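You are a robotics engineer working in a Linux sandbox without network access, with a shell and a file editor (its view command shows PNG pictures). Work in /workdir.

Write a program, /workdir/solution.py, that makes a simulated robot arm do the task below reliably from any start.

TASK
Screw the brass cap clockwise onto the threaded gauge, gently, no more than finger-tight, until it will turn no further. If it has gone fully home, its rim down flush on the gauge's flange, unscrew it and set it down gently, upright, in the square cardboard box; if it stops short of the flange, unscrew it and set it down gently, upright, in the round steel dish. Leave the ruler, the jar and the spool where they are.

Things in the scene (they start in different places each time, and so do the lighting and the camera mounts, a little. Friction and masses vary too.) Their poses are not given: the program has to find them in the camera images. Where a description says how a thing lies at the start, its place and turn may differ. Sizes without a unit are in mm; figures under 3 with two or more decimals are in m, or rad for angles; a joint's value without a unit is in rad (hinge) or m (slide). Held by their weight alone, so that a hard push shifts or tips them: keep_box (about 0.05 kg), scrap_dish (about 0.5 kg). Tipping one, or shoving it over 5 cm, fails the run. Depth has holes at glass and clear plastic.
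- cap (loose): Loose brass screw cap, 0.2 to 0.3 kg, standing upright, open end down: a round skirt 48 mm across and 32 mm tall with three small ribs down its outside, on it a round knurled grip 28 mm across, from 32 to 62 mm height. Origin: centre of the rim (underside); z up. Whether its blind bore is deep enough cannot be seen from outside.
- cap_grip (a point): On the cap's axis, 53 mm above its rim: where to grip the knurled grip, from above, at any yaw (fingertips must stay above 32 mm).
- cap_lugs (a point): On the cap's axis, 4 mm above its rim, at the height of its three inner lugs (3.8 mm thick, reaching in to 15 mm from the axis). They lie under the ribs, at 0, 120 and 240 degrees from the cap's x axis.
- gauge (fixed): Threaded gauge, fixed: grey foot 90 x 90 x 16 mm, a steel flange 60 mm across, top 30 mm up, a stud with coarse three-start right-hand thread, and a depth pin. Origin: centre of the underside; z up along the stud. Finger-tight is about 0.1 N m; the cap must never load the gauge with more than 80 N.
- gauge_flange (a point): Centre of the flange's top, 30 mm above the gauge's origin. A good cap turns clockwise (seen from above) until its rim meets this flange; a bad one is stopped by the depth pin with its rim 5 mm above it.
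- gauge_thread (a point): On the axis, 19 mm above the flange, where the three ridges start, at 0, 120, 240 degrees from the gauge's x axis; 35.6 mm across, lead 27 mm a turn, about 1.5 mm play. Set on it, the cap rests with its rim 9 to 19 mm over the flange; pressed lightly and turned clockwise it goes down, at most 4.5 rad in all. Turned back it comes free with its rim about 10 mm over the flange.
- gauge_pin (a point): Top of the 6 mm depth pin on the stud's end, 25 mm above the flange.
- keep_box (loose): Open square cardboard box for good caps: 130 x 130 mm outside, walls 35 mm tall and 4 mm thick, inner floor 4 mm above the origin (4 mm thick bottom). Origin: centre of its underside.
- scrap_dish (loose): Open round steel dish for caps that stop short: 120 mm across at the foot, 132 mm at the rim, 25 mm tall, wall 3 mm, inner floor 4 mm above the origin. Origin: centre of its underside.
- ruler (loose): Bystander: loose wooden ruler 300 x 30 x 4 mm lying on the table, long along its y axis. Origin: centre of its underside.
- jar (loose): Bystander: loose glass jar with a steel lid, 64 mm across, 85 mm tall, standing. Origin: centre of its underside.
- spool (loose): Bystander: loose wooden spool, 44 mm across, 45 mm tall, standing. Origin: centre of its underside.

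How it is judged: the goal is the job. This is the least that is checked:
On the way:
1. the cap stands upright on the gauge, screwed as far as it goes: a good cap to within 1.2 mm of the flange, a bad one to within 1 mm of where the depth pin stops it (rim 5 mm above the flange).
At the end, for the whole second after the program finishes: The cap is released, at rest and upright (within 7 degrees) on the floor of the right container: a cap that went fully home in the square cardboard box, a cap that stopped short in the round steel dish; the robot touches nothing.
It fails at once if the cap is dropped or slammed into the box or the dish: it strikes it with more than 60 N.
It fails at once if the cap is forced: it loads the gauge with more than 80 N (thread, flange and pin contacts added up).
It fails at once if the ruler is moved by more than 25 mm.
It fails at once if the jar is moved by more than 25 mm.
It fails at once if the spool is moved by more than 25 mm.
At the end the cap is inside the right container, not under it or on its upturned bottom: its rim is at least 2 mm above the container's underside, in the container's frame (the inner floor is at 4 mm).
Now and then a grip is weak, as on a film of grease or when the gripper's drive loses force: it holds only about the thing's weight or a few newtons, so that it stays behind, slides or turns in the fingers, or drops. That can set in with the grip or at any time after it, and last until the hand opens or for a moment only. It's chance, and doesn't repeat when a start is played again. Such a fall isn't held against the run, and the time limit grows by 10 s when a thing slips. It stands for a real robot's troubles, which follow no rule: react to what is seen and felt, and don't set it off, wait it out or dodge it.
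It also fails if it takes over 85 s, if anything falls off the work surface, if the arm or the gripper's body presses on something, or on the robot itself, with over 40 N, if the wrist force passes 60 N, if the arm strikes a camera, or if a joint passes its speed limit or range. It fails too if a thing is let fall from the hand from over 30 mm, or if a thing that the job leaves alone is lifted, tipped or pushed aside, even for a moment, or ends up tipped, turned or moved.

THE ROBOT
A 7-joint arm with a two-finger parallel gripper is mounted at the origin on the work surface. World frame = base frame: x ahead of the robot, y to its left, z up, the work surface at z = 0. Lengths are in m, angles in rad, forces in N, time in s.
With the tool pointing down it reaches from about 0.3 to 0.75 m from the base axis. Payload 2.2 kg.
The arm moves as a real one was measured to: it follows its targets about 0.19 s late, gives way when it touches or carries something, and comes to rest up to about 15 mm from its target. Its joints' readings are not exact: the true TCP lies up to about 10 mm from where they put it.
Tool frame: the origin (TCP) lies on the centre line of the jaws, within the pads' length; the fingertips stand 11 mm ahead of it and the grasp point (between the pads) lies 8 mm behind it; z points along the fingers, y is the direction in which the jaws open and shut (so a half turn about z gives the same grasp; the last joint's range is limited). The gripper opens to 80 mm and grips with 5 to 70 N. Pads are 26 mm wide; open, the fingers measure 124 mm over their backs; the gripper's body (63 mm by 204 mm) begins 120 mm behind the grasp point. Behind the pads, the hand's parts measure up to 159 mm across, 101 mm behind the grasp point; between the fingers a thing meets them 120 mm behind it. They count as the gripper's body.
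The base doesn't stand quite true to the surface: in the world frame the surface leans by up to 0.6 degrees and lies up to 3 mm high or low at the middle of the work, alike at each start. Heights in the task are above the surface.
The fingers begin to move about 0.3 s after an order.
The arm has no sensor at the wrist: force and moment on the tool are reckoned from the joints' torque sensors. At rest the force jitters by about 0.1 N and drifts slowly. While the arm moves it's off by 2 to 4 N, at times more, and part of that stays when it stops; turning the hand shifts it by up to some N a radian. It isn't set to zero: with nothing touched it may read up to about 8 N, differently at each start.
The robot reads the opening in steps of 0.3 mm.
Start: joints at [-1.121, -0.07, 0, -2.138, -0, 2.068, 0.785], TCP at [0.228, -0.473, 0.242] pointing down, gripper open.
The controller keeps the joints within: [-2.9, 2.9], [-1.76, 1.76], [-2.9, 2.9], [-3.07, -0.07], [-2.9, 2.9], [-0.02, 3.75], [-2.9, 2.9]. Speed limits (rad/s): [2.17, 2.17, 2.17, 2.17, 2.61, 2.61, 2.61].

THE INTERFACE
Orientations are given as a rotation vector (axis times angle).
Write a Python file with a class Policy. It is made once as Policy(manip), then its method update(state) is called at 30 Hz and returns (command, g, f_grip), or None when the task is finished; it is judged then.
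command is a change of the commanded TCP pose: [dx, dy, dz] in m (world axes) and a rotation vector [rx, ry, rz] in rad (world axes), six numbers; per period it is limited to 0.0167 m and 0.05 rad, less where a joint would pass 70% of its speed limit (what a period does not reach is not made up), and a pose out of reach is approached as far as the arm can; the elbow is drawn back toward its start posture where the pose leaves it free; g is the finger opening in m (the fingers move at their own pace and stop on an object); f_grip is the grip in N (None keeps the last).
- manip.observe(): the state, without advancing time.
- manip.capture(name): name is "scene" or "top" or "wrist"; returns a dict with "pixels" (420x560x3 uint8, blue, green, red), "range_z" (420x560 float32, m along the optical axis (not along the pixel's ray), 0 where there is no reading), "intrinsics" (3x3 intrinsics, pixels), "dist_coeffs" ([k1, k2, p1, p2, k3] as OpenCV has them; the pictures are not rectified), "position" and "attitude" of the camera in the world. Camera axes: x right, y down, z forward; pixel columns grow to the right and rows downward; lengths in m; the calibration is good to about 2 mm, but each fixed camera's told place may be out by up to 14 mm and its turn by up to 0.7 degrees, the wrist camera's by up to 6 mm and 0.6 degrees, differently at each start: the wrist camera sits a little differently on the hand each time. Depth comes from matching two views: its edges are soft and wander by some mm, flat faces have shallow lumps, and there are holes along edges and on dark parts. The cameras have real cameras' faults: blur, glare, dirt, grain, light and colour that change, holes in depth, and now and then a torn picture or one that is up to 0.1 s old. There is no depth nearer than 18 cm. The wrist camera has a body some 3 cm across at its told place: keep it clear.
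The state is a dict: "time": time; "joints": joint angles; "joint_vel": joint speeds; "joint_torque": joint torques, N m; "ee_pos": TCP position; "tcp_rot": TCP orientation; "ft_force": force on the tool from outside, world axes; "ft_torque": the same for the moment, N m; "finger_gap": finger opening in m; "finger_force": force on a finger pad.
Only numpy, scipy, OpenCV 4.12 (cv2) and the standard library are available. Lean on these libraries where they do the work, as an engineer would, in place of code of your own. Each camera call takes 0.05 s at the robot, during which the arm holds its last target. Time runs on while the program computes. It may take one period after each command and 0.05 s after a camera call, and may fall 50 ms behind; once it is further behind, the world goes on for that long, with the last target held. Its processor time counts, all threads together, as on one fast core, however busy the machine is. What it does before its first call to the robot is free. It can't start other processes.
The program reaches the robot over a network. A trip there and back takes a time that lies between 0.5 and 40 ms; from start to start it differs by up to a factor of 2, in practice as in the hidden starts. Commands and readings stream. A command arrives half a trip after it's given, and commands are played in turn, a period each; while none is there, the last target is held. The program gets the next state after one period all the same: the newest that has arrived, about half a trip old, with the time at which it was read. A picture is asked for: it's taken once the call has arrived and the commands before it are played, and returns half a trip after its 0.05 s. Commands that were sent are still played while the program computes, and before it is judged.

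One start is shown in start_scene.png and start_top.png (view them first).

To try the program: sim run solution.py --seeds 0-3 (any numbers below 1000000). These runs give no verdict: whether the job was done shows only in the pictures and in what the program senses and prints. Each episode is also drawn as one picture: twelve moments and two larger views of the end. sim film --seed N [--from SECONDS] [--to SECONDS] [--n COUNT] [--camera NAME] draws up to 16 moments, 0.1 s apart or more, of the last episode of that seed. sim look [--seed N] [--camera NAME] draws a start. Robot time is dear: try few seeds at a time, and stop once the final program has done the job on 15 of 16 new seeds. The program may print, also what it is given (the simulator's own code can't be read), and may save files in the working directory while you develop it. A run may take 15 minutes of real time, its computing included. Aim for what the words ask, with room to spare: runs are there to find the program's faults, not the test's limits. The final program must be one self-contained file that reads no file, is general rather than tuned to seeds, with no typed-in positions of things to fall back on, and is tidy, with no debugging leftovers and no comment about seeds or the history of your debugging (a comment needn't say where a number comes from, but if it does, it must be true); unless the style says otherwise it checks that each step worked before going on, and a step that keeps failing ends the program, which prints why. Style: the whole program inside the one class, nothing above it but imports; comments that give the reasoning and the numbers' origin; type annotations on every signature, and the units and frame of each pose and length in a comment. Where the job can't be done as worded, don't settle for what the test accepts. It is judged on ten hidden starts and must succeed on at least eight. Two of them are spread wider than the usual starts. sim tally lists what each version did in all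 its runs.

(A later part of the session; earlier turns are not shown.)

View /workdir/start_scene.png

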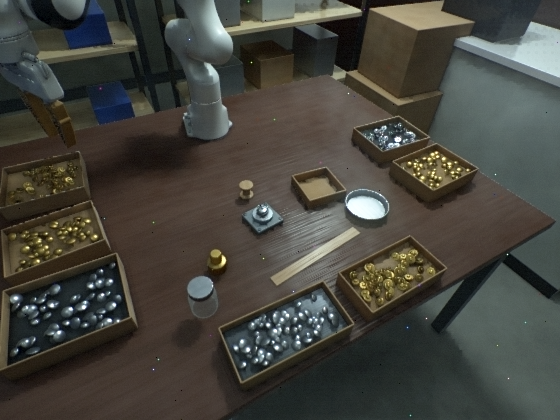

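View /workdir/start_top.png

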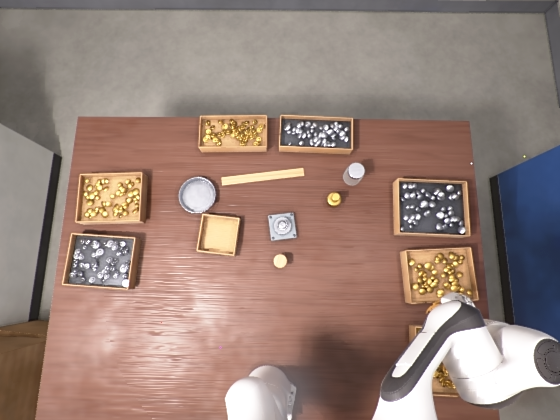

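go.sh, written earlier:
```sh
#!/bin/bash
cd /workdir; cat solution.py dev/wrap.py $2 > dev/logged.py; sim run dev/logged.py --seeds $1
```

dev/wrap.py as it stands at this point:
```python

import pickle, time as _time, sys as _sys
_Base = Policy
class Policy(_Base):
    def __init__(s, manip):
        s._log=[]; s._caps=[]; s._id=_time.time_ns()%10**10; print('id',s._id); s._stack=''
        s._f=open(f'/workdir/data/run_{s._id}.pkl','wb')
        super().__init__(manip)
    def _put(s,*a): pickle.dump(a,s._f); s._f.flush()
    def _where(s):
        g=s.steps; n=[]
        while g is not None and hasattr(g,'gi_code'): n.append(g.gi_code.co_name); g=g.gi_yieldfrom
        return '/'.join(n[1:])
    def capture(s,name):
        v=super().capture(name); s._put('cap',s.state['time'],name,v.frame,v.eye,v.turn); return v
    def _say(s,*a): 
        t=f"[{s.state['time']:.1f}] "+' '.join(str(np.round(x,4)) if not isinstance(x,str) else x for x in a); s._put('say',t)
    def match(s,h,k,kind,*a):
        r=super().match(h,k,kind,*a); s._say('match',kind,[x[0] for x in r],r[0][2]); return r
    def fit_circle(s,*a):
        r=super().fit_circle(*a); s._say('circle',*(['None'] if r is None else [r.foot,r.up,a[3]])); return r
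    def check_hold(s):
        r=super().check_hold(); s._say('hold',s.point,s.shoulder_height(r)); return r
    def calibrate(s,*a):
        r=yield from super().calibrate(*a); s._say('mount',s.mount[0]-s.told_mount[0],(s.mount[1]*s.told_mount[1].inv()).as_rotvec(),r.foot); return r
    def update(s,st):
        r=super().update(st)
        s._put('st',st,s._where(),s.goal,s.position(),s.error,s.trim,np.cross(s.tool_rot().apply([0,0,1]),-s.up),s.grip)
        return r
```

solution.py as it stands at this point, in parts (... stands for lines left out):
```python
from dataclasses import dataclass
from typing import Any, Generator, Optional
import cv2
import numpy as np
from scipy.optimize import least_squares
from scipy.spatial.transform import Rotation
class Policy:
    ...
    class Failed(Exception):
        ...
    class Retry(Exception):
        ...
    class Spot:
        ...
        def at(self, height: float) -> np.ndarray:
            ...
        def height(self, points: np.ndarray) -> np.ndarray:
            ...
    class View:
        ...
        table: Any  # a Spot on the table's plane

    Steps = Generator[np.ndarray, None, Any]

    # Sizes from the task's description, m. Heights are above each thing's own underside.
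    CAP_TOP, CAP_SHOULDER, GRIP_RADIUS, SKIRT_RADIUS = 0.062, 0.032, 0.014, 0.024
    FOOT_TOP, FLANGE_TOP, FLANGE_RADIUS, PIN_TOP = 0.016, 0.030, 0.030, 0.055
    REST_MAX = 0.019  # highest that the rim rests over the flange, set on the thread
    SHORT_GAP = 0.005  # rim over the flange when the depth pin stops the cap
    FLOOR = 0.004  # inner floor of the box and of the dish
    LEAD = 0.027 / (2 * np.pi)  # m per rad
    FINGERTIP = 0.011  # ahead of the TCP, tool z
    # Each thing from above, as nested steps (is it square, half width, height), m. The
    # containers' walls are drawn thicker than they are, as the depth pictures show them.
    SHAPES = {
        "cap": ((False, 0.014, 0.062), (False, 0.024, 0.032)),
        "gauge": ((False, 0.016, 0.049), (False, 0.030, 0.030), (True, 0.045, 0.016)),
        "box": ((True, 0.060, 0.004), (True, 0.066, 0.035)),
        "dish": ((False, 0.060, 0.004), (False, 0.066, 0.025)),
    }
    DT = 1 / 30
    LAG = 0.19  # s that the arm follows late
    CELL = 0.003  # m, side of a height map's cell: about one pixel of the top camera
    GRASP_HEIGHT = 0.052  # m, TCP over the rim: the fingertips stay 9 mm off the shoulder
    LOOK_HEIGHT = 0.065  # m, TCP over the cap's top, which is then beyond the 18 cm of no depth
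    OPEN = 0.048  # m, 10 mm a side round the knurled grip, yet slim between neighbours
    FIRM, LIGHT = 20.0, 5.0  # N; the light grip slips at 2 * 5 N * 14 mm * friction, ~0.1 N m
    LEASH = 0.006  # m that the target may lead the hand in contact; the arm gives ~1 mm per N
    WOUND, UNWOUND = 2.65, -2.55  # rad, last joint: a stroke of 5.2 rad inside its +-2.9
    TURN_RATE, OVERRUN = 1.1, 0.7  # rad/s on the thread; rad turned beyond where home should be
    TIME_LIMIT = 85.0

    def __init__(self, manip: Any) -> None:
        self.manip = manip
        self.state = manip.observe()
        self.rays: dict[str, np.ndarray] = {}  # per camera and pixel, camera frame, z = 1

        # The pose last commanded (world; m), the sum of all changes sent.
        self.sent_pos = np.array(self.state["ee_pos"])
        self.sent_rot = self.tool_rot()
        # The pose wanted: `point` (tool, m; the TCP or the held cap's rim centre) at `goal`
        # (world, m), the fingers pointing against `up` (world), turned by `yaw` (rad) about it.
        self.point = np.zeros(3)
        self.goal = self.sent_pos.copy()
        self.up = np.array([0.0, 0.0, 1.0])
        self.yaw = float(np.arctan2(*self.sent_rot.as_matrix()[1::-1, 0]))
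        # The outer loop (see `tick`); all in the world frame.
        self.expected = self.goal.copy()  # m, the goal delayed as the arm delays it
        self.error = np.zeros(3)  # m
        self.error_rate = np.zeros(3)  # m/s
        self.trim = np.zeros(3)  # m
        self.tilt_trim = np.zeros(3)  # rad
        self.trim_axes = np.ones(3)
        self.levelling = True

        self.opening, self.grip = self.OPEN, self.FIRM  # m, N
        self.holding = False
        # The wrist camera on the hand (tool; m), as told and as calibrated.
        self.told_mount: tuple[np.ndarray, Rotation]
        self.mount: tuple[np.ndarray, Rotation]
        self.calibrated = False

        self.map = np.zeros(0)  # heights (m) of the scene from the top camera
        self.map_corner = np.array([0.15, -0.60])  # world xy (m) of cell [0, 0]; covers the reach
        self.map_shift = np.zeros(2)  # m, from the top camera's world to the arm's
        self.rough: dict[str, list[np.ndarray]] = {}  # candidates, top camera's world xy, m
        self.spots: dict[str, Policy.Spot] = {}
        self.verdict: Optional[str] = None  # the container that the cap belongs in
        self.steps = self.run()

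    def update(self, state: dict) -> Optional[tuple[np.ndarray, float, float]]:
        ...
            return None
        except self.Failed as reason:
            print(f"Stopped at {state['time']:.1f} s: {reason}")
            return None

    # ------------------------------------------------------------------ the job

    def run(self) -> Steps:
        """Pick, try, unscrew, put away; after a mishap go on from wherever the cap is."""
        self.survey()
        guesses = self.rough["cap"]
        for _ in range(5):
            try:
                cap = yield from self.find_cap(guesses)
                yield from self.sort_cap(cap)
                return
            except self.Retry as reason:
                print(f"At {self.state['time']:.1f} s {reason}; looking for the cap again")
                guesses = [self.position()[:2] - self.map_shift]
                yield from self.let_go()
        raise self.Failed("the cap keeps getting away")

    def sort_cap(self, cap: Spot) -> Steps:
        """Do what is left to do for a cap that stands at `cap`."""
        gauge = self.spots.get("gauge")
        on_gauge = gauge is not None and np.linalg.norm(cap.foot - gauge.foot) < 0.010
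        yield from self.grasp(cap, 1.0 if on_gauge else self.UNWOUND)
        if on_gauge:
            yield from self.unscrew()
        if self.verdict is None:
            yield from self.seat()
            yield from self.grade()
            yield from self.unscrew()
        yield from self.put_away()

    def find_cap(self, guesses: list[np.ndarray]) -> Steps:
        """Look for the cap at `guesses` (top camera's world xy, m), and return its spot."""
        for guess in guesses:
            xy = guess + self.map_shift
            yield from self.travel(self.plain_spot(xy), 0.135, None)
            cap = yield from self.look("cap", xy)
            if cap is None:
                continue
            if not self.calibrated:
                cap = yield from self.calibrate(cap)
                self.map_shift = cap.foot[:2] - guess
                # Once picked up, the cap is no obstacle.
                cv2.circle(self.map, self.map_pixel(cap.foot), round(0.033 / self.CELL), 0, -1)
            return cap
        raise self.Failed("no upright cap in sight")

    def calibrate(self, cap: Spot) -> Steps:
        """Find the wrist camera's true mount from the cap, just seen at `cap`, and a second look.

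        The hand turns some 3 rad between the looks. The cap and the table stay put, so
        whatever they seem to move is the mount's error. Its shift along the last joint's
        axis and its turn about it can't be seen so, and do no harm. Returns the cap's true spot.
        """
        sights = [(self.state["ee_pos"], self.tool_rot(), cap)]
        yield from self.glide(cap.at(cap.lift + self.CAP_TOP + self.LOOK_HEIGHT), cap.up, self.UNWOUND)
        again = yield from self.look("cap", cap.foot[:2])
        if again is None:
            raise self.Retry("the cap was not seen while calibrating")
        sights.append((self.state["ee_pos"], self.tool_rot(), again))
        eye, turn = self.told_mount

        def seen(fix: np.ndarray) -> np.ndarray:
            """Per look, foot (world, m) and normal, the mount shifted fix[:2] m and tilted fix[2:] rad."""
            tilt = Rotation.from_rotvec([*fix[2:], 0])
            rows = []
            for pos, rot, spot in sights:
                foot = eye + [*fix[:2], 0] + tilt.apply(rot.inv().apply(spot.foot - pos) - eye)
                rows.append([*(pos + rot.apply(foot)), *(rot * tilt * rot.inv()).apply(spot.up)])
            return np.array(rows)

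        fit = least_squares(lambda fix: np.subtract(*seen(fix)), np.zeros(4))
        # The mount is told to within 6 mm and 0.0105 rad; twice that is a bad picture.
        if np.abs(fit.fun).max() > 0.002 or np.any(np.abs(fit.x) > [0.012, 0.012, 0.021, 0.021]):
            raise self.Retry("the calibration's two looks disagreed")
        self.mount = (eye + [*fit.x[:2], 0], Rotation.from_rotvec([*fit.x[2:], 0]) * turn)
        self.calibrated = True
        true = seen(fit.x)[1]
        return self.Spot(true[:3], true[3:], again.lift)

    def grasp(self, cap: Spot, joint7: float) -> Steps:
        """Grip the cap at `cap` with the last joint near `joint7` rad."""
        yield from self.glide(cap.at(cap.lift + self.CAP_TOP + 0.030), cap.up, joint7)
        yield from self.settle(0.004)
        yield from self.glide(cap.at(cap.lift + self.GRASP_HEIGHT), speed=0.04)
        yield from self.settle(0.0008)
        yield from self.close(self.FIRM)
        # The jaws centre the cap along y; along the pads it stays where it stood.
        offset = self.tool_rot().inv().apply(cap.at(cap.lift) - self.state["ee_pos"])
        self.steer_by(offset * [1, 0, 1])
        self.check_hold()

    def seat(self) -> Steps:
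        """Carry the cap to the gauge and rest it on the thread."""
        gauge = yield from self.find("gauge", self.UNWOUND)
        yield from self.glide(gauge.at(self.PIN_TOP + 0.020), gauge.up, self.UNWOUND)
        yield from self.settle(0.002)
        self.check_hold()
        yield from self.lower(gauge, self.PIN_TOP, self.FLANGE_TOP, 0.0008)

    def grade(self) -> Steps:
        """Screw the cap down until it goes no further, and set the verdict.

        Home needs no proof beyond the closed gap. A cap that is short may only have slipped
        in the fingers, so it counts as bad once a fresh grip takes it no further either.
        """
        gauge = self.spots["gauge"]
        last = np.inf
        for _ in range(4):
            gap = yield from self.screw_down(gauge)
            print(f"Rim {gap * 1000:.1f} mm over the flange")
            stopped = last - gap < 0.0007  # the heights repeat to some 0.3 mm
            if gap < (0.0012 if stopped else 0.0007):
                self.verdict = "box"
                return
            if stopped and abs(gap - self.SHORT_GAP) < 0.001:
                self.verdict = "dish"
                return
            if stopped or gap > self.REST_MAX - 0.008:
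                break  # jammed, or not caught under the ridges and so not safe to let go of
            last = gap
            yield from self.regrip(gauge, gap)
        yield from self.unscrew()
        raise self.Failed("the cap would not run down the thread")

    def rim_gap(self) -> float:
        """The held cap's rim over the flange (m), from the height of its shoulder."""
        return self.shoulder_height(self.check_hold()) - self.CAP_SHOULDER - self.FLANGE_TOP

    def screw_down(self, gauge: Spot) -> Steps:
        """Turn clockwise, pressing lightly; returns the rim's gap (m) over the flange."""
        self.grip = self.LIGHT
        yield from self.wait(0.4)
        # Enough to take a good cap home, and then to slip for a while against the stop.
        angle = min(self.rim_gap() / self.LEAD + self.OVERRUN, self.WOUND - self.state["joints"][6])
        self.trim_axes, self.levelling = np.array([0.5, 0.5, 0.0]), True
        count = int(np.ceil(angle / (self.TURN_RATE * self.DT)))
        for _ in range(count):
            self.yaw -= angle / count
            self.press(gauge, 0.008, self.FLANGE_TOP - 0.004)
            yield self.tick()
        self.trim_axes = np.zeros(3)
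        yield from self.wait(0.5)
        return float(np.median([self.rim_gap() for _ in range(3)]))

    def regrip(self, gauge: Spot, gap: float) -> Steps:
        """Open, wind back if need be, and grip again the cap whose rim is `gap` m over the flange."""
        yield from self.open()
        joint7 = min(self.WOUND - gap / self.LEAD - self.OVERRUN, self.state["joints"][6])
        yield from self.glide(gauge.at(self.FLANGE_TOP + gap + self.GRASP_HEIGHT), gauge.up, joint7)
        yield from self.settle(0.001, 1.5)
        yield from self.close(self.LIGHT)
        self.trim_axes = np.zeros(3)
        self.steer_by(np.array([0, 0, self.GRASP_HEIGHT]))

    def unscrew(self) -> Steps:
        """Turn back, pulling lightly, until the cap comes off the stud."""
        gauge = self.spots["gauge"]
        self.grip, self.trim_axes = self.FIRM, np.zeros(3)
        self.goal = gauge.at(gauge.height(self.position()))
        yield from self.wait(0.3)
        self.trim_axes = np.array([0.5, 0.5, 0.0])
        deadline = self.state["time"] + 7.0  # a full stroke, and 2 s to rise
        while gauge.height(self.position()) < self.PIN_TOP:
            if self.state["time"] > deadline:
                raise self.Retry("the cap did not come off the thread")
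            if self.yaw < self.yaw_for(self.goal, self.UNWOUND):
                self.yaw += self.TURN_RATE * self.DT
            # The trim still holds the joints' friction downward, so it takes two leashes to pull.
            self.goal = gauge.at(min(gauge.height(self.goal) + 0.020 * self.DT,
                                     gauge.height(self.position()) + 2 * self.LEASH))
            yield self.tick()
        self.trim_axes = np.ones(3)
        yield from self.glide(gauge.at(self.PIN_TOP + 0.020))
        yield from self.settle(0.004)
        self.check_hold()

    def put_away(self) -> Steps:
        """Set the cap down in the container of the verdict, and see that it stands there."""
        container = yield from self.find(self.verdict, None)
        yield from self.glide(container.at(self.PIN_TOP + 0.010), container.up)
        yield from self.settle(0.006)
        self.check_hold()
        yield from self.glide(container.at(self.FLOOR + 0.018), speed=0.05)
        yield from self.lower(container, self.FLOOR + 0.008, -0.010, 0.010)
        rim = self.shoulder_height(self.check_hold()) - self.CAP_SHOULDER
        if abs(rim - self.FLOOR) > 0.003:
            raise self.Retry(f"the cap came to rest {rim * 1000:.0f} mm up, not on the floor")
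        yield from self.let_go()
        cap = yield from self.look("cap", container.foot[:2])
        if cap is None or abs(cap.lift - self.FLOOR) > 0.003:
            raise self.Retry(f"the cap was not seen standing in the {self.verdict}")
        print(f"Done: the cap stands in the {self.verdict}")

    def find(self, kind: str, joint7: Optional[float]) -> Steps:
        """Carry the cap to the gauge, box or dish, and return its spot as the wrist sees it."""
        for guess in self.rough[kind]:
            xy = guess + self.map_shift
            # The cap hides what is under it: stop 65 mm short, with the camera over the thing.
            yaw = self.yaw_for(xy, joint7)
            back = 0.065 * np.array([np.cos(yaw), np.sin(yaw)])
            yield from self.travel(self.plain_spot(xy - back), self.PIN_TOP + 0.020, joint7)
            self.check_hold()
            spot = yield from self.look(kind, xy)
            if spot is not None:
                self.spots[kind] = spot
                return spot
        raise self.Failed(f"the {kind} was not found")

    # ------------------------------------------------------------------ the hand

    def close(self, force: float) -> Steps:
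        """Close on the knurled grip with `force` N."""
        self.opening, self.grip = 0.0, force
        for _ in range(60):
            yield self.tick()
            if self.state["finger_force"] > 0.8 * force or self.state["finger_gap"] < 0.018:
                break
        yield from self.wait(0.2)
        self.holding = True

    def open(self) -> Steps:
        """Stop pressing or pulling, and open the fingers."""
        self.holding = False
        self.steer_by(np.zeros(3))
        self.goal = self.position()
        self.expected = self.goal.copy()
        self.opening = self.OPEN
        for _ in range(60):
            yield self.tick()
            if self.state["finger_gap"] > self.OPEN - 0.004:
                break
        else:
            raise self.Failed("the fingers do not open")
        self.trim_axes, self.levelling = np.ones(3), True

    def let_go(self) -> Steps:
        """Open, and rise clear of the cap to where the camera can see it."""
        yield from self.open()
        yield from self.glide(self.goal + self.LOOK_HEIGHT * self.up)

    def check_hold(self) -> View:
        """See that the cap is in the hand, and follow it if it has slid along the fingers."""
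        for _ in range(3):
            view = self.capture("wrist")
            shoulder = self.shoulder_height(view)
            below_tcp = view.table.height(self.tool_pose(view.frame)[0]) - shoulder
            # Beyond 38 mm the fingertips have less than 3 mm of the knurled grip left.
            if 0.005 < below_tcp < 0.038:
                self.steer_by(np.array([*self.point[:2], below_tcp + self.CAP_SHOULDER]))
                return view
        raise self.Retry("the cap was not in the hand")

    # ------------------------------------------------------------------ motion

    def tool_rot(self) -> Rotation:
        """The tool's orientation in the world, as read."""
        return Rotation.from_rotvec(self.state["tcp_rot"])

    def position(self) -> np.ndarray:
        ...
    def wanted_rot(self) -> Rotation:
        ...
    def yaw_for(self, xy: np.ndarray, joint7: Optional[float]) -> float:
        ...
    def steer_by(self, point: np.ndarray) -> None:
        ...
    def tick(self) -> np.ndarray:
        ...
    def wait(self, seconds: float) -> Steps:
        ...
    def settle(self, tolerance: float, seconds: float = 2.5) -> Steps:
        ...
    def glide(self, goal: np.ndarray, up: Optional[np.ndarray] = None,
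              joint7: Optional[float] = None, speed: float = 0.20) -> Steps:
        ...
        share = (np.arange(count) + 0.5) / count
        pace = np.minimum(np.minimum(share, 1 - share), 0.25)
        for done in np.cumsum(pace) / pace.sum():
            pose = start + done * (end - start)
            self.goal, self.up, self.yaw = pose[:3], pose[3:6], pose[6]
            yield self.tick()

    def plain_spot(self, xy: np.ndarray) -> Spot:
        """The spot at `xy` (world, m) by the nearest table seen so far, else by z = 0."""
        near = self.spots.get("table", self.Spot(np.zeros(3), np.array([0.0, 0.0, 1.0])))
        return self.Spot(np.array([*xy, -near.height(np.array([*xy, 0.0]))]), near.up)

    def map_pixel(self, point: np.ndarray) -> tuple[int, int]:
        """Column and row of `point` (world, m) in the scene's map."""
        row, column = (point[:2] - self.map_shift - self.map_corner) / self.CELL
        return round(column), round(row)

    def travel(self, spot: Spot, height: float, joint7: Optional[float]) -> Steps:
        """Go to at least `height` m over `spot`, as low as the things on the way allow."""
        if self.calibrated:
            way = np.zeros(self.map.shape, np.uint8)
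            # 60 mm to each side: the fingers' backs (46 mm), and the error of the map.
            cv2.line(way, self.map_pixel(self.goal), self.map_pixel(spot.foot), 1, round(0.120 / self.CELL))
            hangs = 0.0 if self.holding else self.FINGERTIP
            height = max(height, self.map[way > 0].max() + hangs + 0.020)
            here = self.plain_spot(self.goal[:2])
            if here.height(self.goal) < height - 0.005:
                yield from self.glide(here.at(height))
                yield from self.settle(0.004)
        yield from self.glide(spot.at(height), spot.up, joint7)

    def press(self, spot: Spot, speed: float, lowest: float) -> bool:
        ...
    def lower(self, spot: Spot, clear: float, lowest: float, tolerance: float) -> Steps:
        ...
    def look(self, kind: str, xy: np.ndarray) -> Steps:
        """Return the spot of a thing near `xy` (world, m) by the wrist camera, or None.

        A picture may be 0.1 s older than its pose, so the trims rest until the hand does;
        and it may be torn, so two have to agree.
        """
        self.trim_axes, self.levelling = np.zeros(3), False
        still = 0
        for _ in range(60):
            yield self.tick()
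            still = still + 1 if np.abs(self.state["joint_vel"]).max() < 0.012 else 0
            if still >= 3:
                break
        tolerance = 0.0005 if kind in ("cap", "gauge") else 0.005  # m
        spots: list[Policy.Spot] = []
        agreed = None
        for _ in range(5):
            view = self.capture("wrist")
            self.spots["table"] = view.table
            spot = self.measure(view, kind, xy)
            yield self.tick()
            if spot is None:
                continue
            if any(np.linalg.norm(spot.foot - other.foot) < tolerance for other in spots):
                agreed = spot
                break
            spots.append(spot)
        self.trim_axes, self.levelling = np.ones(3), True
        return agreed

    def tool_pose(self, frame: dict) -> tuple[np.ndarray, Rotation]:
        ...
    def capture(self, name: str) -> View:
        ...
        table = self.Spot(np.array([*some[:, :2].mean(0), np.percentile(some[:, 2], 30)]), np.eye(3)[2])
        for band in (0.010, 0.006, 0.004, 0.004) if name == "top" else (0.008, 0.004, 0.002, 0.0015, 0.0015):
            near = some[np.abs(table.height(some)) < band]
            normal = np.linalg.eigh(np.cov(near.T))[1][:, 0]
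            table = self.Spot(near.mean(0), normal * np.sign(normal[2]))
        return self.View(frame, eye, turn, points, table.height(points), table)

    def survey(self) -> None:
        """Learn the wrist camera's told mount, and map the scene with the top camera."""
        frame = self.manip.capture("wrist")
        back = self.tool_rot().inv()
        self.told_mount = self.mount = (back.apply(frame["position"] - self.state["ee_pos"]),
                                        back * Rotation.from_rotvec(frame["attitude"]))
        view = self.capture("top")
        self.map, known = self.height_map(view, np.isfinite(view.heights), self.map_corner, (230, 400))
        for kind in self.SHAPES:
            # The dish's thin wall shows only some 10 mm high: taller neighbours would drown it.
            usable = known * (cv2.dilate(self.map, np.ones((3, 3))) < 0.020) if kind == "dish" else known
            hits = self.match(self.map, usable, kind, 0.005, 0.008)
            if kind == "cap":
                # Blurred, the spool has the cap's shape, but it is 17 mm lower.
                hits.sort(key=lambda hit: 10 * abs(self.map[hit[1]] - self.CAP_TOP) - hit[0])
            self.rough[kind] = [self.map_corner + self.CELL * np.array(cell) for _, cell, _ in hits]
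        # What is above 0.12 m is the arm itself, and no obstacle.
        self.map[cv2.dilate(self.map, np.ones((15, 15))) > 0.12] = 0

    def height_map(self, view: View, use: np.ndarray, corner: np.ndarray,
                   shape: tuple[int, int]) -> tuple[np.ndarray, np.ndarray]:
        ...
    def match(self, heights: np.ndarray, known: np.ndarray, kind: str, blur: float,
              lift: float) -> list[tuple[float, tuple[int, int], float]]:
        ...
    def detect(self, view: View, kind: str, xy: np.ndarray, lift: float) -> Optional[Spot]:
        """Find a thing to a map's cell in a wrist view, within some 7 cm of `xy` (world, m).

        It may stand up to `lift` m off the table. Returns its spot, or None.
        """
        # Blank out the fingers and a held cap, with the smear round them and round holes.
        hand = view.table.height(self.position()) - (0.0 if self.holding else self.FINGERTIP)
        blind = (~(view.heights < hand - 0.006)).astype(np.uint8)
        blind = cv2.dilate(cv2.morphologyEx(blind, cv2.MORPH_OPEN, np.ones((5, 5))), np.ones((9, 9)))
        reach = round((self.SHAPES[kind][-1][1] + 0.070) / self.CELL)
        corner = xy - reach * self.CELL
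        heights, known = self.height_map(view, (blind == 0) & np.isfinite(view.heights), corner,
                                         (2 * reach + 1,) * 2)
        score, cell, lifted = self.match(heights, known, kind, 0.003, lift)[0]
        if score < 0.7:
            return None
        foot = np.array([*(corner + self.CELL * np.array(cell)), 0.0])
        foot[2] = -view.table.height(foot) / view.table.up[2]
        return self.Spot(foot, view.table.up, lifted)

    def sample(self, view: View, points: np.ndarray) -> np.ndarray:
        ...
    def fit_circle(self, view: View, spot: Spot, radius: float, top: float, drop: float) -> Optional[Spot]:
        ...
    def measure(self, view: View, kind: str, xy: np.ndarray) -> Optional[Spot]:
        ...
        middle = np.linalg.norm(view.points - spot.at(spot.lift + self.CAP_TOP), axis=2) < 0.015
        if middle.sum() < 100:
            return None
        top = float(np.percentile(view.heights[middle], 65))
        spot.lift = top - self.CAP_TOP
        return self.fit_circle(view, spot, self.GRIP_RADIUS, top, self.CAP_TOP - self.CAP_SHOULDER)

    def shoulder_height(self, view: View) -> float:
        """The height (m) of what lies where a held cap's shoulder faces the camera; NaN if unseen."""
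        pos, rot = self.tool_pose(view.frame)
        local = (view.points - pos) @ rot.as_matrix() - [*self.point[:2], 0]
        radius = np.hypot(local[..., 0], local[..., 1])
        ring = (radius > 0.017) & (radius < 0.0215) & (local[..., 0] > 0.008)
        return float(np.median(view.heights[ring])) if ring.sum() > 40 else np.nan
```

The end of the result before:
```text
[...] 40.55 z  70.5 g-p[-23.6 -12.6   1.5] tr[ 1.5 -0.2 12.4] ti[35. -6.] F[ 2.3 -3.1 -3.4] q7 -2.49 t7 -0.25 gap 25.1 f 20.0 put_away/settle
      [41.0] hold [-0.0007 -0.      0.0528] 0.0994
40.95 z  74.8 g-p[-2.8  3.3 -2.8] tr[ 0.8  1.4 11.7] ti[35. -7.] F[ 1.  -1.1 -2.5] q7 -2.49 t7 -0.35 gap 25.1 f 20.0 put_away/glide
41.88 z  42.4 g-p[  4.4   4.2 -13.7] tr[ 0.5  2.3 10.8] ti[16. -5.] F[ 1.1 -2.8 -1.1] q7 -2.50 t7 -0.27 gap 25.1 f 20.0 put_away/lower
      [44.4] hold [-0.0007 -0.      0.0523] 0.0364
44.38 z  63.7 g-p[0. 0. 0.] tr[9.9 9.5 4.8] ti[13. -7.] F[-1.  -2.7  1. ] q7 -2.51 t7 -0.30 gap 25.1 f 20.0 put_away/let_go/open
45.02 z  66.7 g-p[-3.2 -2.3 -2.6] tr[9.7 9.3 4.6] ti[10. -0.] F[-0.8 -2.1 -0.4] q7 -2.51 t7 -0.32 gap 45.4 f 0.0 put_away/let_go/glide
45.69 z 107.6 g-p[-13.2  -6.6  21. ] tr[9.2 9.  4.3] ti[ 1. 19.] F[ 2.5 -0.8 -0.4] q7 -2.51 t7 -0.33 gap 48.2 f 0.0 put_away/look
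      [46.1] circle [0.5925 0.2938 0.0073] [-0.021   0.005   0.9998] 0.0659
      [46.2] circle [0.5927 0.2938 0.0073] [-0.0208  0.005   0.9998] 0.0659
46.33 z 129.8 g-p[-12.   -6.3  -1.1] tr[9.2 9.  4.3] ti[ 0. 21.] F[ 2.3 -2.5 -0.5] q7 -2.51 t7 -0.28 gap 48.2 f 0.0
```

```bash
cd /workdir; cat > dev/ed.py <<'E'
s=open('/workdir/solution.py').read()
def rep(a,b):
    global s
    assert s.count(a)>=1,a
    s=s.replace(a,b)
def between(a,b,new):
    global s
    i=s.index(a); j=s.index(b,i); s=s[:i]+new+s[j:]
def save(): open('/workdir/solution.py','w').write(s)
E
cat > dev/e1.py <<'E'
from ed import *
between("    def run(self)","        def seen(fix",'''    def run(self) -> Steps:
        """Pick, try, unscrew, put away; after a mishap go on from wherever the cap is."""
        self.learn_told_mount()
        self.survey()
        yield from self.find_gauge()
        guesses = self.rough["cap"]
        for _ in range(5):
            try:
                cap = yield from self.find_cap(guesses)
                yield from self.sort_cap(cap)
                return
            except self.Retry as reason:
                print(f"At {self.state['time']:.1f} s {reason}; looking for the cap again")
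                guesses = [self.position()[:2] - self.map_shift]
                yield from self.let_go()
        raise self.Failed("the cap keeps getting away")

    def sort_cap(self, cap: Spot) -> Steps:
        """Do what is left to do for a cap that stands at `cap`."""
        on_gauge = np.linalg.norm(cap.foot - self.gauge.foot) < 0.010
        yield from self.grasp(cap, 1.0 if on_gauge else self.UNWOUND)
        if on_gauge:
            yield from self.unscrew()
        if self.verdict is None:
            yield from self.seat()
            yield from self.grade()
            yield from self.unscrew()
        yield from self.put_away()

    def find_cap(self, guesses: list[np.ndarray]) -> Steps:
        """Look for the cap at `guesses` (top camera's world xy, m), and return its spot."""
        for guess in guesses:
            xy = guess + self.map_shift
            yield from self.travel(xy, self.CAP_TOP + self.LOOK_HEIGHT)
            cap = yield from self.look("cap", xy)
            if cap is not None:
                # Once picked up, the cap is no obstacle.
                cv2.circle(self.map, self.map_pixel(cap.foot), round(0.036 / self.CELL), 0, -1)
                return cap
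        raise self.Failed("no upright cap in sight")

    def find_gauge(self) -> Steps:
        """Measure the gauge with the hand turned two ways, which also calibrates the camera.

        The last look is from the arm posture in which the cap will be put on, so that the
        joints' errors are the same both times.
        """
        for guess in self.rough["gauge"]:
            yield from self.glide(np.array([*guess, 0.140]), speed=0.25)  # well above the 85 mm jar
            for joint7 in (self.UNWOUND, 0.5, self.UNWOUND):
                first = yield from self.look("gauge", guess)
                if first is None:
                    break
                sights = [(self.state["ee_pos"], self.tool_rot(), first)]
                yield from self.glide(first.at(self.PIN_TOP + self.LOOK_HEIGHT), first.up, joint7)
                second = yield from self.look("gauge", first.foot[:2])
                sights.append((self.state["ee_pos"], self.tool_rot(), second))
                if second is not None and self.calibrate(sights):
                    self.map_shift = self.gauge.foot[:2] - guess
                    return
        raise self.Failed("the gauge could not be measured")

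    def calibrate(self, sights: list[tuple[np.ndarray, Rotation, Spot]]) -> bool:
        """Correct the wrist camera's mount and set the gauge's spot; False if the sights disagree.

        Each sight is the TCP's pose (world; m) and where the gauge seemed to be from there.
        It stays put, so whatever it seems to move is the mount's error. A shift along the
        last joint's axis and a turn about it can't be seen so, and do no harm.
        """
        eye, turn = self.told_mount

''')
between("        if np.abs(fit.fun).max() > 0.002","    def grade(self)",'''        if np.abs(fit.fun).max() > 0.002 or np.any(np.abs(fit.x) > [0.012, 0.012, 0.021, 0.021]):
            return False
        self.mount = (eye + [*fit.x[:2], 0], Rotation.from_rotvec([*fit.x[2:], 0]) * turn)
        true = seen(fit.x)[1]
        self.gauge = self.table = self.Spot(true[:3], true[3:])
        return True

    def grasp(self, cap: Spot, joint7: float) -> Steps:
        """Grip the cap at `cap` with the last joint near `joint7` rad."""
        yield from self.glide(cap.at(cap.lift + self.CAP_TOP + 0.030), cap.up, joint7)
        yield from self.settle(0.004)
        yield from self.glide(cap.at(cap.lift + self.GRASP_HEIGHT), speed=0.04)
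        yield from self.settle(0.0012, 2.0)
        yield from self.close(self.FIRM)

    def seat(self) -> Steps:
        """Carry the cap to the gauge and rest it on the thread."""
        yield from self.travel(self.gauge.foot[:2], self.PIN_TOP + 0.020, self.UNWOUND, self.gauge)
        yield from self.glide(self.gauge.at(self.PIN_TOP + 0.020))
        yield from self.settle(0.002)
        self.check_hold()
        yield from self.lower(self.gauge, self.PIN_TOP, self.FLANGE_TOP, 0.0008)

''')
between("    def grade(self)","    def unscrew",'''    def grade(self) -> Steps:
        """Screw the cap down until it goes no further, and set the verdict.

        Each stroke goes a little past the next place where the cap may stop, first the
        depth pin and then the flange: a long slip would walk the hand off the cap's axis.
        A cap that stops short may only have slipped in the fingers, so it counts as bad
        once a fresh grip takes it no further either.
        """
        self.grip = self.LIGHT
        yield from self.wait(0.4)
        gap, fresh = self.rim_gap(), False
        for _ in range(8):
            to_pin = gap - self.SHORT_GAP
            angle = (max(to_pin, 0) if to_pin > -0.001 else gap) / self.LEAD + self.OVERRUN
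            angle = min(angle, self.WOUND - self.state["joints"][6])
            yield from self.turn_down(angle)
            before, gap = gap, self.rim_gap()
            print(f"Turned {angle:.1f} rad: rim from {before * 1000:.1f} to {gap * 1000:.1f} mm over the flange")
            # The heights repeat to some 0.3 mm.
            slipped = before - gap < angle * self.LEAD - 0.001
            stopped = fresh and before - gap < 0.0008
            if (slipped and gap < 0.0007) or (stopped and gap < 0.0012):
                self.verdict = "box"
                return
            if stopped and abs(gap - self.SHORT_GAP) < 0.001:
                self.verdict = "dish"
                return
            if stopped or gap > self.CAUGHT:
                raise self.Retry("the cap did not run down the thread")
            needed = gap / self.LEAD + self.OVERRUN
            fresh = slipped or self.state["joints"][6] + needed > self.WOUND + 0.15
            if fresh:
                yield from self.regrip(gap, min(self.WOUND - needed, self.state["joints"][6]))
        raise self.Failed("the cap never came to a stop on the thread")

    def rim_gap(self) -> float:
        """The held cap's rim over the flange (m); the median of three pictures."""
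        return float(np.median([self.check_hold() for _ in range(3)])) - self.FLANGE_TOP

    def turn_down(self, angle: float) -> Steps:
        """Turn clockwise by `angle` rad, pressing lightly."""
        self.trim_axes, self.levelling = np.array([0.5, 0.5, 0.0]), True
        count = max(int(np.ceil(angle / (self.TURN_RATE * self.DT))), 1)
        for _ in range(count):
            self.yaw -= angle / count
            self.press(self.gauge, 0.008, self.FLANGE_TOP - 0.005)
            yield self.tick()
        self.trim_axes = np.zeros(3)
        yield from self.wait(0.45)

    def regrip(self, gap: float, joint7: float) -> Steps:
        """Grip afresh, the last joint at `joint7` rad, the cap whose rim is `gap` m over the flange."""
        yield from self.open()
        yield from self.glide(self.gauge.at(self.FLANGE_TOP + gap + self.GRASP_HEIGHT), self.gauge.up, joint7)
        yield from self.settle(0.0012, 1.5)
        yield from self.close(self.LIGHT)

''')
rep('''        gauge = self.spots["gauge"]
        self.grip, self.trim_axes''','''        gauge = self.gauge
        self.grip, self.trim_axes''')
between("        yield from self.glide(gauge.at(self.PIN_TOP + 0.020))\n        yield from self.settle(0.004)","    # ------------------------------------------------------------------ the hand",'''
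    def put_away(self) -> Steps:
        """Set the cap down in the container of the verdict, and see that it stands there."""
        for guess in self.rough[self.verdict]:
            xy = guess + self.map_shift
            yield from self.travel(xy, self.PIN_TOP + 0.010)
            self.check_hold()
            container = yield from self.look(self.verdict, xy)
            if container is not None:
                break
        else:
            raise self.Failed(f"the {self.verdict} was not found")
        yield from self.glide(container.at(self.PIN_TOP), container.up)
        yield from self.settle(0.008)
        yield from self.glide(container.at(self.FLOOR + 0.020), speed=0.05)
        yield from self.lower(container, self.FLOOR + 0.008, -0.010, 0.010)
        rim = self.check_hold()
        if abs(rim - self.FLOOR) > 0.003:
            raise self.Retry(f"the cap came to rest {rim * 1000:.0f} mm up, not on the floor")
        yield from self.let_go()
        cap = yield from self.look("cap", container.foot[:2])
        if cap is None or abs(cap.lift - self.FLOOR) > 0.003:
            raise self.Retry(f"the cap was not seen standing in the {self.verdict}")
        print(f"Done: the cap stands in the {self.verdict}")

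''')
rep('''        yield from self.wait(0.2)
        self.holding = True
''','''        self.trim_axes = np.zeros(3)
        yield from self.wait(0.2)
        self.holding = True
        self.check_hold()
''')
rep('''        self.goal = self.position()
        self.expected = self.goal.copy()
''','''        self.goal = self.goal + ((self.position() - self.goal) @ self.up) * self.up
        self.expected = self.goal.copy()
''')
between("    def check_hold","    # ------------------------------------------------------------------ motion",'''    def check_hold(self) -> float:
        """See that the cap is in the hand, and steer by its rim; returns the rim's height (m)."""
        for _ in range(3):
            found = self.measure_held(self.capture("wrist"))
            if found is not None:
                self.steer_by(found[0])
                return found[1]
        raise self.Retry("the cap was not in the hand")

''')
between("    def plain_spot","    def map_pixel",'''    def table_at(self, xy: np.ndarray) -> Spot:
        """The spot at `xy` (world, m), by the table's plane as last seen."""
        return self.Spot(np.array([*xy, -self.table.height(np.array([*xy, 0.0]))]), self.table.up)

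''')
between("    def travel","    def press",'''    def travel(self, xy: np.ndarray, height: float, joint7: Optional[float] = None,
               spot: Optional[Spot] = None) -> Steps:
        """Go to at least `height` m over `xy` (world, m), as low as the things on the way allow."""
        spot = spot or self.table_at(xy)
        way = np.zeros(self.map.shape, np.uint8)
        # 55 mm to each side: the fingers' backs (46 mm), and the error of the map.
        cv2.line(way, self.map_pixel(self.goal), self.map_pixel(spot.foot), 1, round(0.110 / self.CELL))
        hangs = 0.0 if self.holding else self.FINGERTIP
        height = max(height, self.map[way > 0].max() + hangs + 0.022)
        here = self.table_at(self.goal[:2])
        self.trim_axes, self.levelling = np.ones(3), True
        if here.height(self.position()) < height - 0.008:
            yield from self.glide(self.goal + (height - here.height(self.goal)) * here.up)
            yield from self.settle(0.005)
        yield from self.glide(spot.at(height), spot.up, joint7)

''')
rep('''            still = still + 1 if np.abs(self.state["joint_vel"]).max() < 0.012 else 0
''','''            calm = (np.linalg.norm(self.error_rate) < 6 * tolerance and abs(self.state["joint_vel"][6]) < 0.05
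                    and np.linalg.norm(self.goal - self.expected) < 2 * tolerance)
            still = still + 1 if calm else 0
''')
rep('''        tolerance = 0.0005 if kind in ("cap", "gauge") else 0.005  # m
''','')
rep('''        still = 0
''','''        tolerance = {"gauge": 0.0005, "cap": 0.001}.get(kind, 0.005)  # m
        still = 0
''')
rep('self.spots["table"] = view.table','self.table = view.table')
between("        self.spots: dict","        self.verdict:",'''        self.table: Policy.Spot  # as last seen by the wrist camera
        self.gauge: Policy.Spot
''')
rep("        self.calibrated = False\n","")
between("    def survey","        view = self.capture(\"top\")",'''    def learn_told_mount(self) -> None:
        """Work out the wrist camera's told pose on the hand, while the arm is at rest."""
        frame = self.manip.capture("wrist")
        back = self.tool_rot().inv()
        self.told_mount = self.mount = (back.apply(frame["position"] - self.state["ee_pos"]),
                                        back * Rotation.from_rotvec(frame["attitude"]))

    def survey(self) -> None:
        """Map the scene with the top camera, and list where each thing seems to be."""
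''')
rep("if score < 0.7:","if score < 0.55:")
rep("TURN_RATE, OVERRUN = 1.1, 0.7  # rad/s on the thread; rad turned beyond where home should be","TURN_RATE, OVERRUN = 1.1, 0.55  # rad/s on the thread; rad turned beyond where a stop may be")
rep("    REST_MAX = 0.019  # highest that the rim rests over the flange, set on the thread\n","    CAUGHT = 0.010  # with its rim lower over the flange, the cap is held by the thread\n")
import ed
ed.s=ed.s[:ed.s.index("    def shoulder_height")]+'''    def measure_held(self, view: View) -> Optional[tuple[np.ndarray, float]]:
        """The held cap's rim centre (tool, m) and its height (m), or None if it isn't there.

        The jaws centre the cap along y, but it may slide along x and z. The camera sees it
        from +x as a stair: the knurled grip's wall, the flat shoulder, the skirt's wall.
        """
        pos, rot = self.tool_pose(view.frame)
        x, y, z = np.moveaxis((view.points - pos) @ rot.as_matrix(), 2, 0)
        strip = (np.abs(y) < 0.010) & (x > 0.002) & (x < 0.036)
        x, y, z, heights = x[strip], y[strip], z[strip], view.heights[strip]
        # The shoulder is the fullest 2 mm layer; 40 mm down the fingertips would lose the cap.
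        levels = np.sort(z[(z > 0.006) & (z < 0.040)])
        fill = np.searchsorted(levels, levels + 0.002) - np.arange(len(levels))
        if len(levels) == 0 or fill.max() < 150:
            return None
        shoulder = np.abs(z - levels[fill.argmax()] - 0.001) < 0.0015
        level = np.median(z[shoulder])
        # Walls from 6 mm off the shoulder, clear of the blurred corners.
        walls = (np.abs(z - level) > 0.006) & (np.abs(z - level) < 0.016)
        if walls.sum() < 50:
            return None
        radius = np.where(z > level, self.SKIRT_RADIUS, self.GRIP_RADIUS)
        offset = np.median((x - np.sqrt(radius ** 2 - y ** 2))[walls])
        return (np.array([offset, 0.0, level + self.CAP_SHOULDER]),
                float(np.median(heights[shoulder])) - self.CAP_SHOULDER)
'''
save()
E
python3 dev/e1.py; python3 - <<'E'
w=open('/workdir/dev/wrap.py').read()
w=w.replace("s.shoulder_height(r))","r)").replace("r=yield from super().calibrate(*a)","r=super().calibrate(*a)").replace("r.foot); return r","r); return r")
open('/workdir/dev/wrap.py','w').write(w)
E
dev/go.sh 2,4-6
```

```text
seed 2: stopped at 9.74 s: the program stopped with an error, or used up its computing time (9.74 s, 0.6 s of it while the program computed)
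  peaks (forces smoothed over 0.04 s; joint_speed as a share of its limit): {'wrist_N': 1.1, 'joint_speed': 0.53}
  printed:
    Traceback (most recent call last):
      File "/workdir/dev/logged.py", line 815, in update
        r=super().update(st)
      File "/workdir/dev/logged.py", line 132, in update
        return next(self.steps), self.opening, self.grip
               ~~~~^^^^^^^^^^^^
      File "/workdir/dev/logged.py", line 145, in run
        yield from self.find_gauge()
      File "/workdir/dev/logged.py", line 198, in find_gauge
        if second is not None and self.calibrate(sights):
                                  ~~~~~~~~~~~~~~^^^^^^^^
      File "/workdir/dev/logged.py", line 813, in calibrate
        r=super().calibrate(*a); s._say('mount',s.mount[0]-s.told_mount[0],(s.mount[1]*s.told_mount[1].inv()).as_rotvec(),r); return r
                                 ~~~~~~^^^^^^^^^^^^^^^^^^^^^^^^^^^^^^^^^^^^^^^^^^^^^^^^^^^^^^^^^^^^^^^^^^^^^^^^^^^^^^^^^^^^^
      File "/workdir/dev/logged.py", line 805, in _say
        t=f"[{s.state['time']:.1f}] "+' '.join(str(np.round(x,4)) if not isinstance(x,str) else x for x in a); s._put('say',t)
                                      ~~~~~~~~^^^^^^^^^^^^^^^^^^^^^^^^^^^^^^^^^^^^^^^^^^^^^^^^^^^^^^^^^^^^^^^
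      File "/workdir/dev/logged.py", line 805, in <genexpr>
        t=f"[{s.state['time']:.1f}] "+' '.join(str(np.round(x,4)) if not isinstance(x,str) else x for x in a); s._put('say',t)
                                                   ~~~~~~~~^^^^^
    numpy._core._exceptions._UFuncOutputCastingError: Cannot cast ufunc 'multiply' output from dtype('float64') to dtype('bool') with casting rule 'same_kind'
    id 9728912422
seed 4: stopped at 9.70 s: the program stopped with an error, or used up its computing time (9.7 s, 0.61 s of it while the program computed)
  peaks (forces smoothed over 0.04 s; joint_speed as a share of its limit): {'wrist_N': 0.9, 'joint_speed': 0.54}
  printed:
    Traceback (most recent call last):
      File "/workdir/dev/logged.py", line 815, in update
        r=super().update(st)
      File "/workdir/dev/logged.py", line 132, in update
        return next(self.steps), self.opening, self.grip
               ~~~~^^^^^^^^^^^^
      File "/workdir/dev/logged.py", line 145, in run
        yield from self.find_gauge()
      File "/workdir/dev/logged.py", line 198, in find_gauge
        if second is not None and self.calibrate(sights):
                                  ~~~~~~~~~~~~~~^^^^^^^^
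      File "/workdir/dev/logged.py", line 813, in calibrate
        r=super().calibrate(*a); s._say('mount',s.mount[0]-s.told_mount[0],(s.mount[1]*s.told_mount[1].inv()).as_rotvec(),r); return r
                                 ~~~~~~^^^^^^^^^^^^^^^^^^^^^^^^^^^^^^^^^^^^^^^^^^^^^^^^^^^^^^^^^^^^^^^^^^^^^^^^^^^^^^^^^^^^^
      File "/workdir/dev/logged.py", line 805, in _say
        t=f"[{s.state['time']:.1f}] "+' '.join(str(np.round(x,4)) if not isinstance(x,str) else x for x in a); s._put('say',t)
                                      ~~~~~~~~^^^^^^^^^^^^^^^^^^^^^^^^^^^^^^^^^^^^^^^^^^^^^^^^^^^^^^^^^^^^^^^
      File "/workdir/dev/logged.py", line 805, in <genexpr>
        t=f"[{s.state['time']:.1f}] "+' '.join(str(np.round(x,4)) if not isinstance(x,str) else x for x in a); s._put('say',t)
                                                   ~~~~~~~~^^^^^
    numpy._core._exceptions._UFuncOutputCastingError: Cannot cast ufunc 'multiply' output from dtype('float64') to dtype('bool') with casting rule 'same_kind'
    id 9687783513
seed 5: stopped at 8.77 s: the program stopped with an error, or used up its computing time (8.77 s, 0.55 s of it while the program computed)
  peaks (forces smoothed over 0.04 s; joint_speed as a share of its limit): {'wrist_N': 1.05, 'joint_speed': 0.54}
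  printed:
    Traceback (most recent call last):
      File "/workdir/dev/logged.py", line 815, in update
        r=super().update(st)
      File "/workdir/dev/logged.py", line 132, in update
        return next(self.steps), self.opening, self.grip
               ~~~~^^^^^^^^^^^^
      File "/workdir/dev/logged.py", line 145, in run
        yield from self.find_gauge()
      File "/workdir/dev/logged.py", line 198, in find_gauge
        if second is not None and self.calibrate(sights):
                                  ~~~~~~~~~~~~~~^^^^^^^^
      File "/workdir/dev/logged.py", line 813, in calibrate
        r=super().calibrate(*a); s._say('mount',s.mount[0]-s.told_mount[0],(s.mount[1]*s.told_mount[1].inv()).as_rotvec(),r); return r
                                 ~~~~~~^^^^^^^^^^^^^^^^^^^^^^^^^^^^^^^^^^^^^^^^^^^^^^^^^^^^^^^^^^^^^^^^^^^^^^^^^^^^^^^^^^^^^
      File "/workdir/dev/logged.py", line 805, in _say
        t=f"[{s.state['time']:.1f}] "+' '.join(str(np.round(x,4)) if not isinstance(x,str) else x for x in a); s._put('say',t)
                                      ~~~~~~~~^^^^^^^^^^^^^^^^^^^^^^^^^^^^^^^^^^^^^^^^^^^^^^^^^^^^^^^^^^^^^^^
      File "/workdir/dev/logged.py", line 805, in <genexpr>
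        t=f"[{s.state['time']:.1f}] "+' '.join(str(np.round(x,4)) if not isinstance(x,str) else x for x in a); s._put('say',t)
                                                   ~~~~~~~~^^^^^
    numpy._core._exceptions._UFuncOutputCastingError: Cannot cast ufunc 'multiply' output from dtype('float64') to dtype('bool') with casting rule 'same_kind'
    id 9687785973
seed 6: stopped at 8.45 s: the program stopped with an error, or used up its computing time (8.45 s, 0.57 s of it while the program computed)
  peaks (forces smoothed over 0.04 s; joint_speed as a share of its limit): {'wrist_N': 1.14, 'joint_speed': 0.53}
  printed:
    Traceback (most recent call last):
      File "/workdir/dev/logged.py", line 815, in update
        r=super().update(st)
      File "/workdir/dev/logged.py", line 132, in update
        return next(self.steps), self.opening, self.grip
               ~~~~^^^^^^^^^^^^
      File "/workdir/dev/logged.py", line 145, in run
        yield from self.find_gauge()
      File "/workdir/dev/logged.py", line 198, in find_gauge
        if second is not None and self.calibrate(sights):
                                  ~~~~~~~~~~~~~~^^^^^^^^
      File "/workdir/dev/logged.py", line 813, in calibrate
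        r=super().calibrate(*a); s._say('mount',s.mount[0]-s.told_mount[0],(s.mount[1]*s.told_mount[1].inv()).as_rotvec(),r); return r
                                 ~~~~~~^^^^^^^^^^^^^^^^^^^^^^^^^^^^^^^^^^^^^^^^^^^^^^^^^^^^^^^^^^^^^^^^^^^^^^^^^^^^^^^^^^^^^
      File "/workdir/dev/logged.py", line 805, in _say
        t=f"[{s.state['time']:.1f}] "+' '.join(str(np.round(x,4)) if not isinstance(x,str) else x for x in a); s._put('say',t)
                                      ~~~~~~~~^^^^^^^^^^^^^^^^^^^^^^^^^^^^^^^^^^^^^^^^^^^^^^^^^^^^^^^^^^^^^^^
      File "/workdir/dev/logged.py", line 805, in <genexpr>
        t=f"[{s.state['time']:.1f}] "+' '.join(str(np.round(x,4)) if not isinstance(x,str) else x for x in a); s._put('say',t)
                                                   ~~~~~~~~^^^^^
    numpy._core._exceptions._UFuncOutputCastingError: Cannot cast ufunc 'multiply' output from dtype('float64') to dtype('bool') with casting rule 'same_kind'
    id 9690916815
seed 2 drawn, picture: /workdir/pics/film_24_2.png
seed 4 drawn, picture: /workdir/pics/film_24_4.png
seed 5 drawn, picture: /workdir/pics/film_24_5.png
seed 6 drawn, picture: /workdir/pics/film_24_6.png
4 run
```

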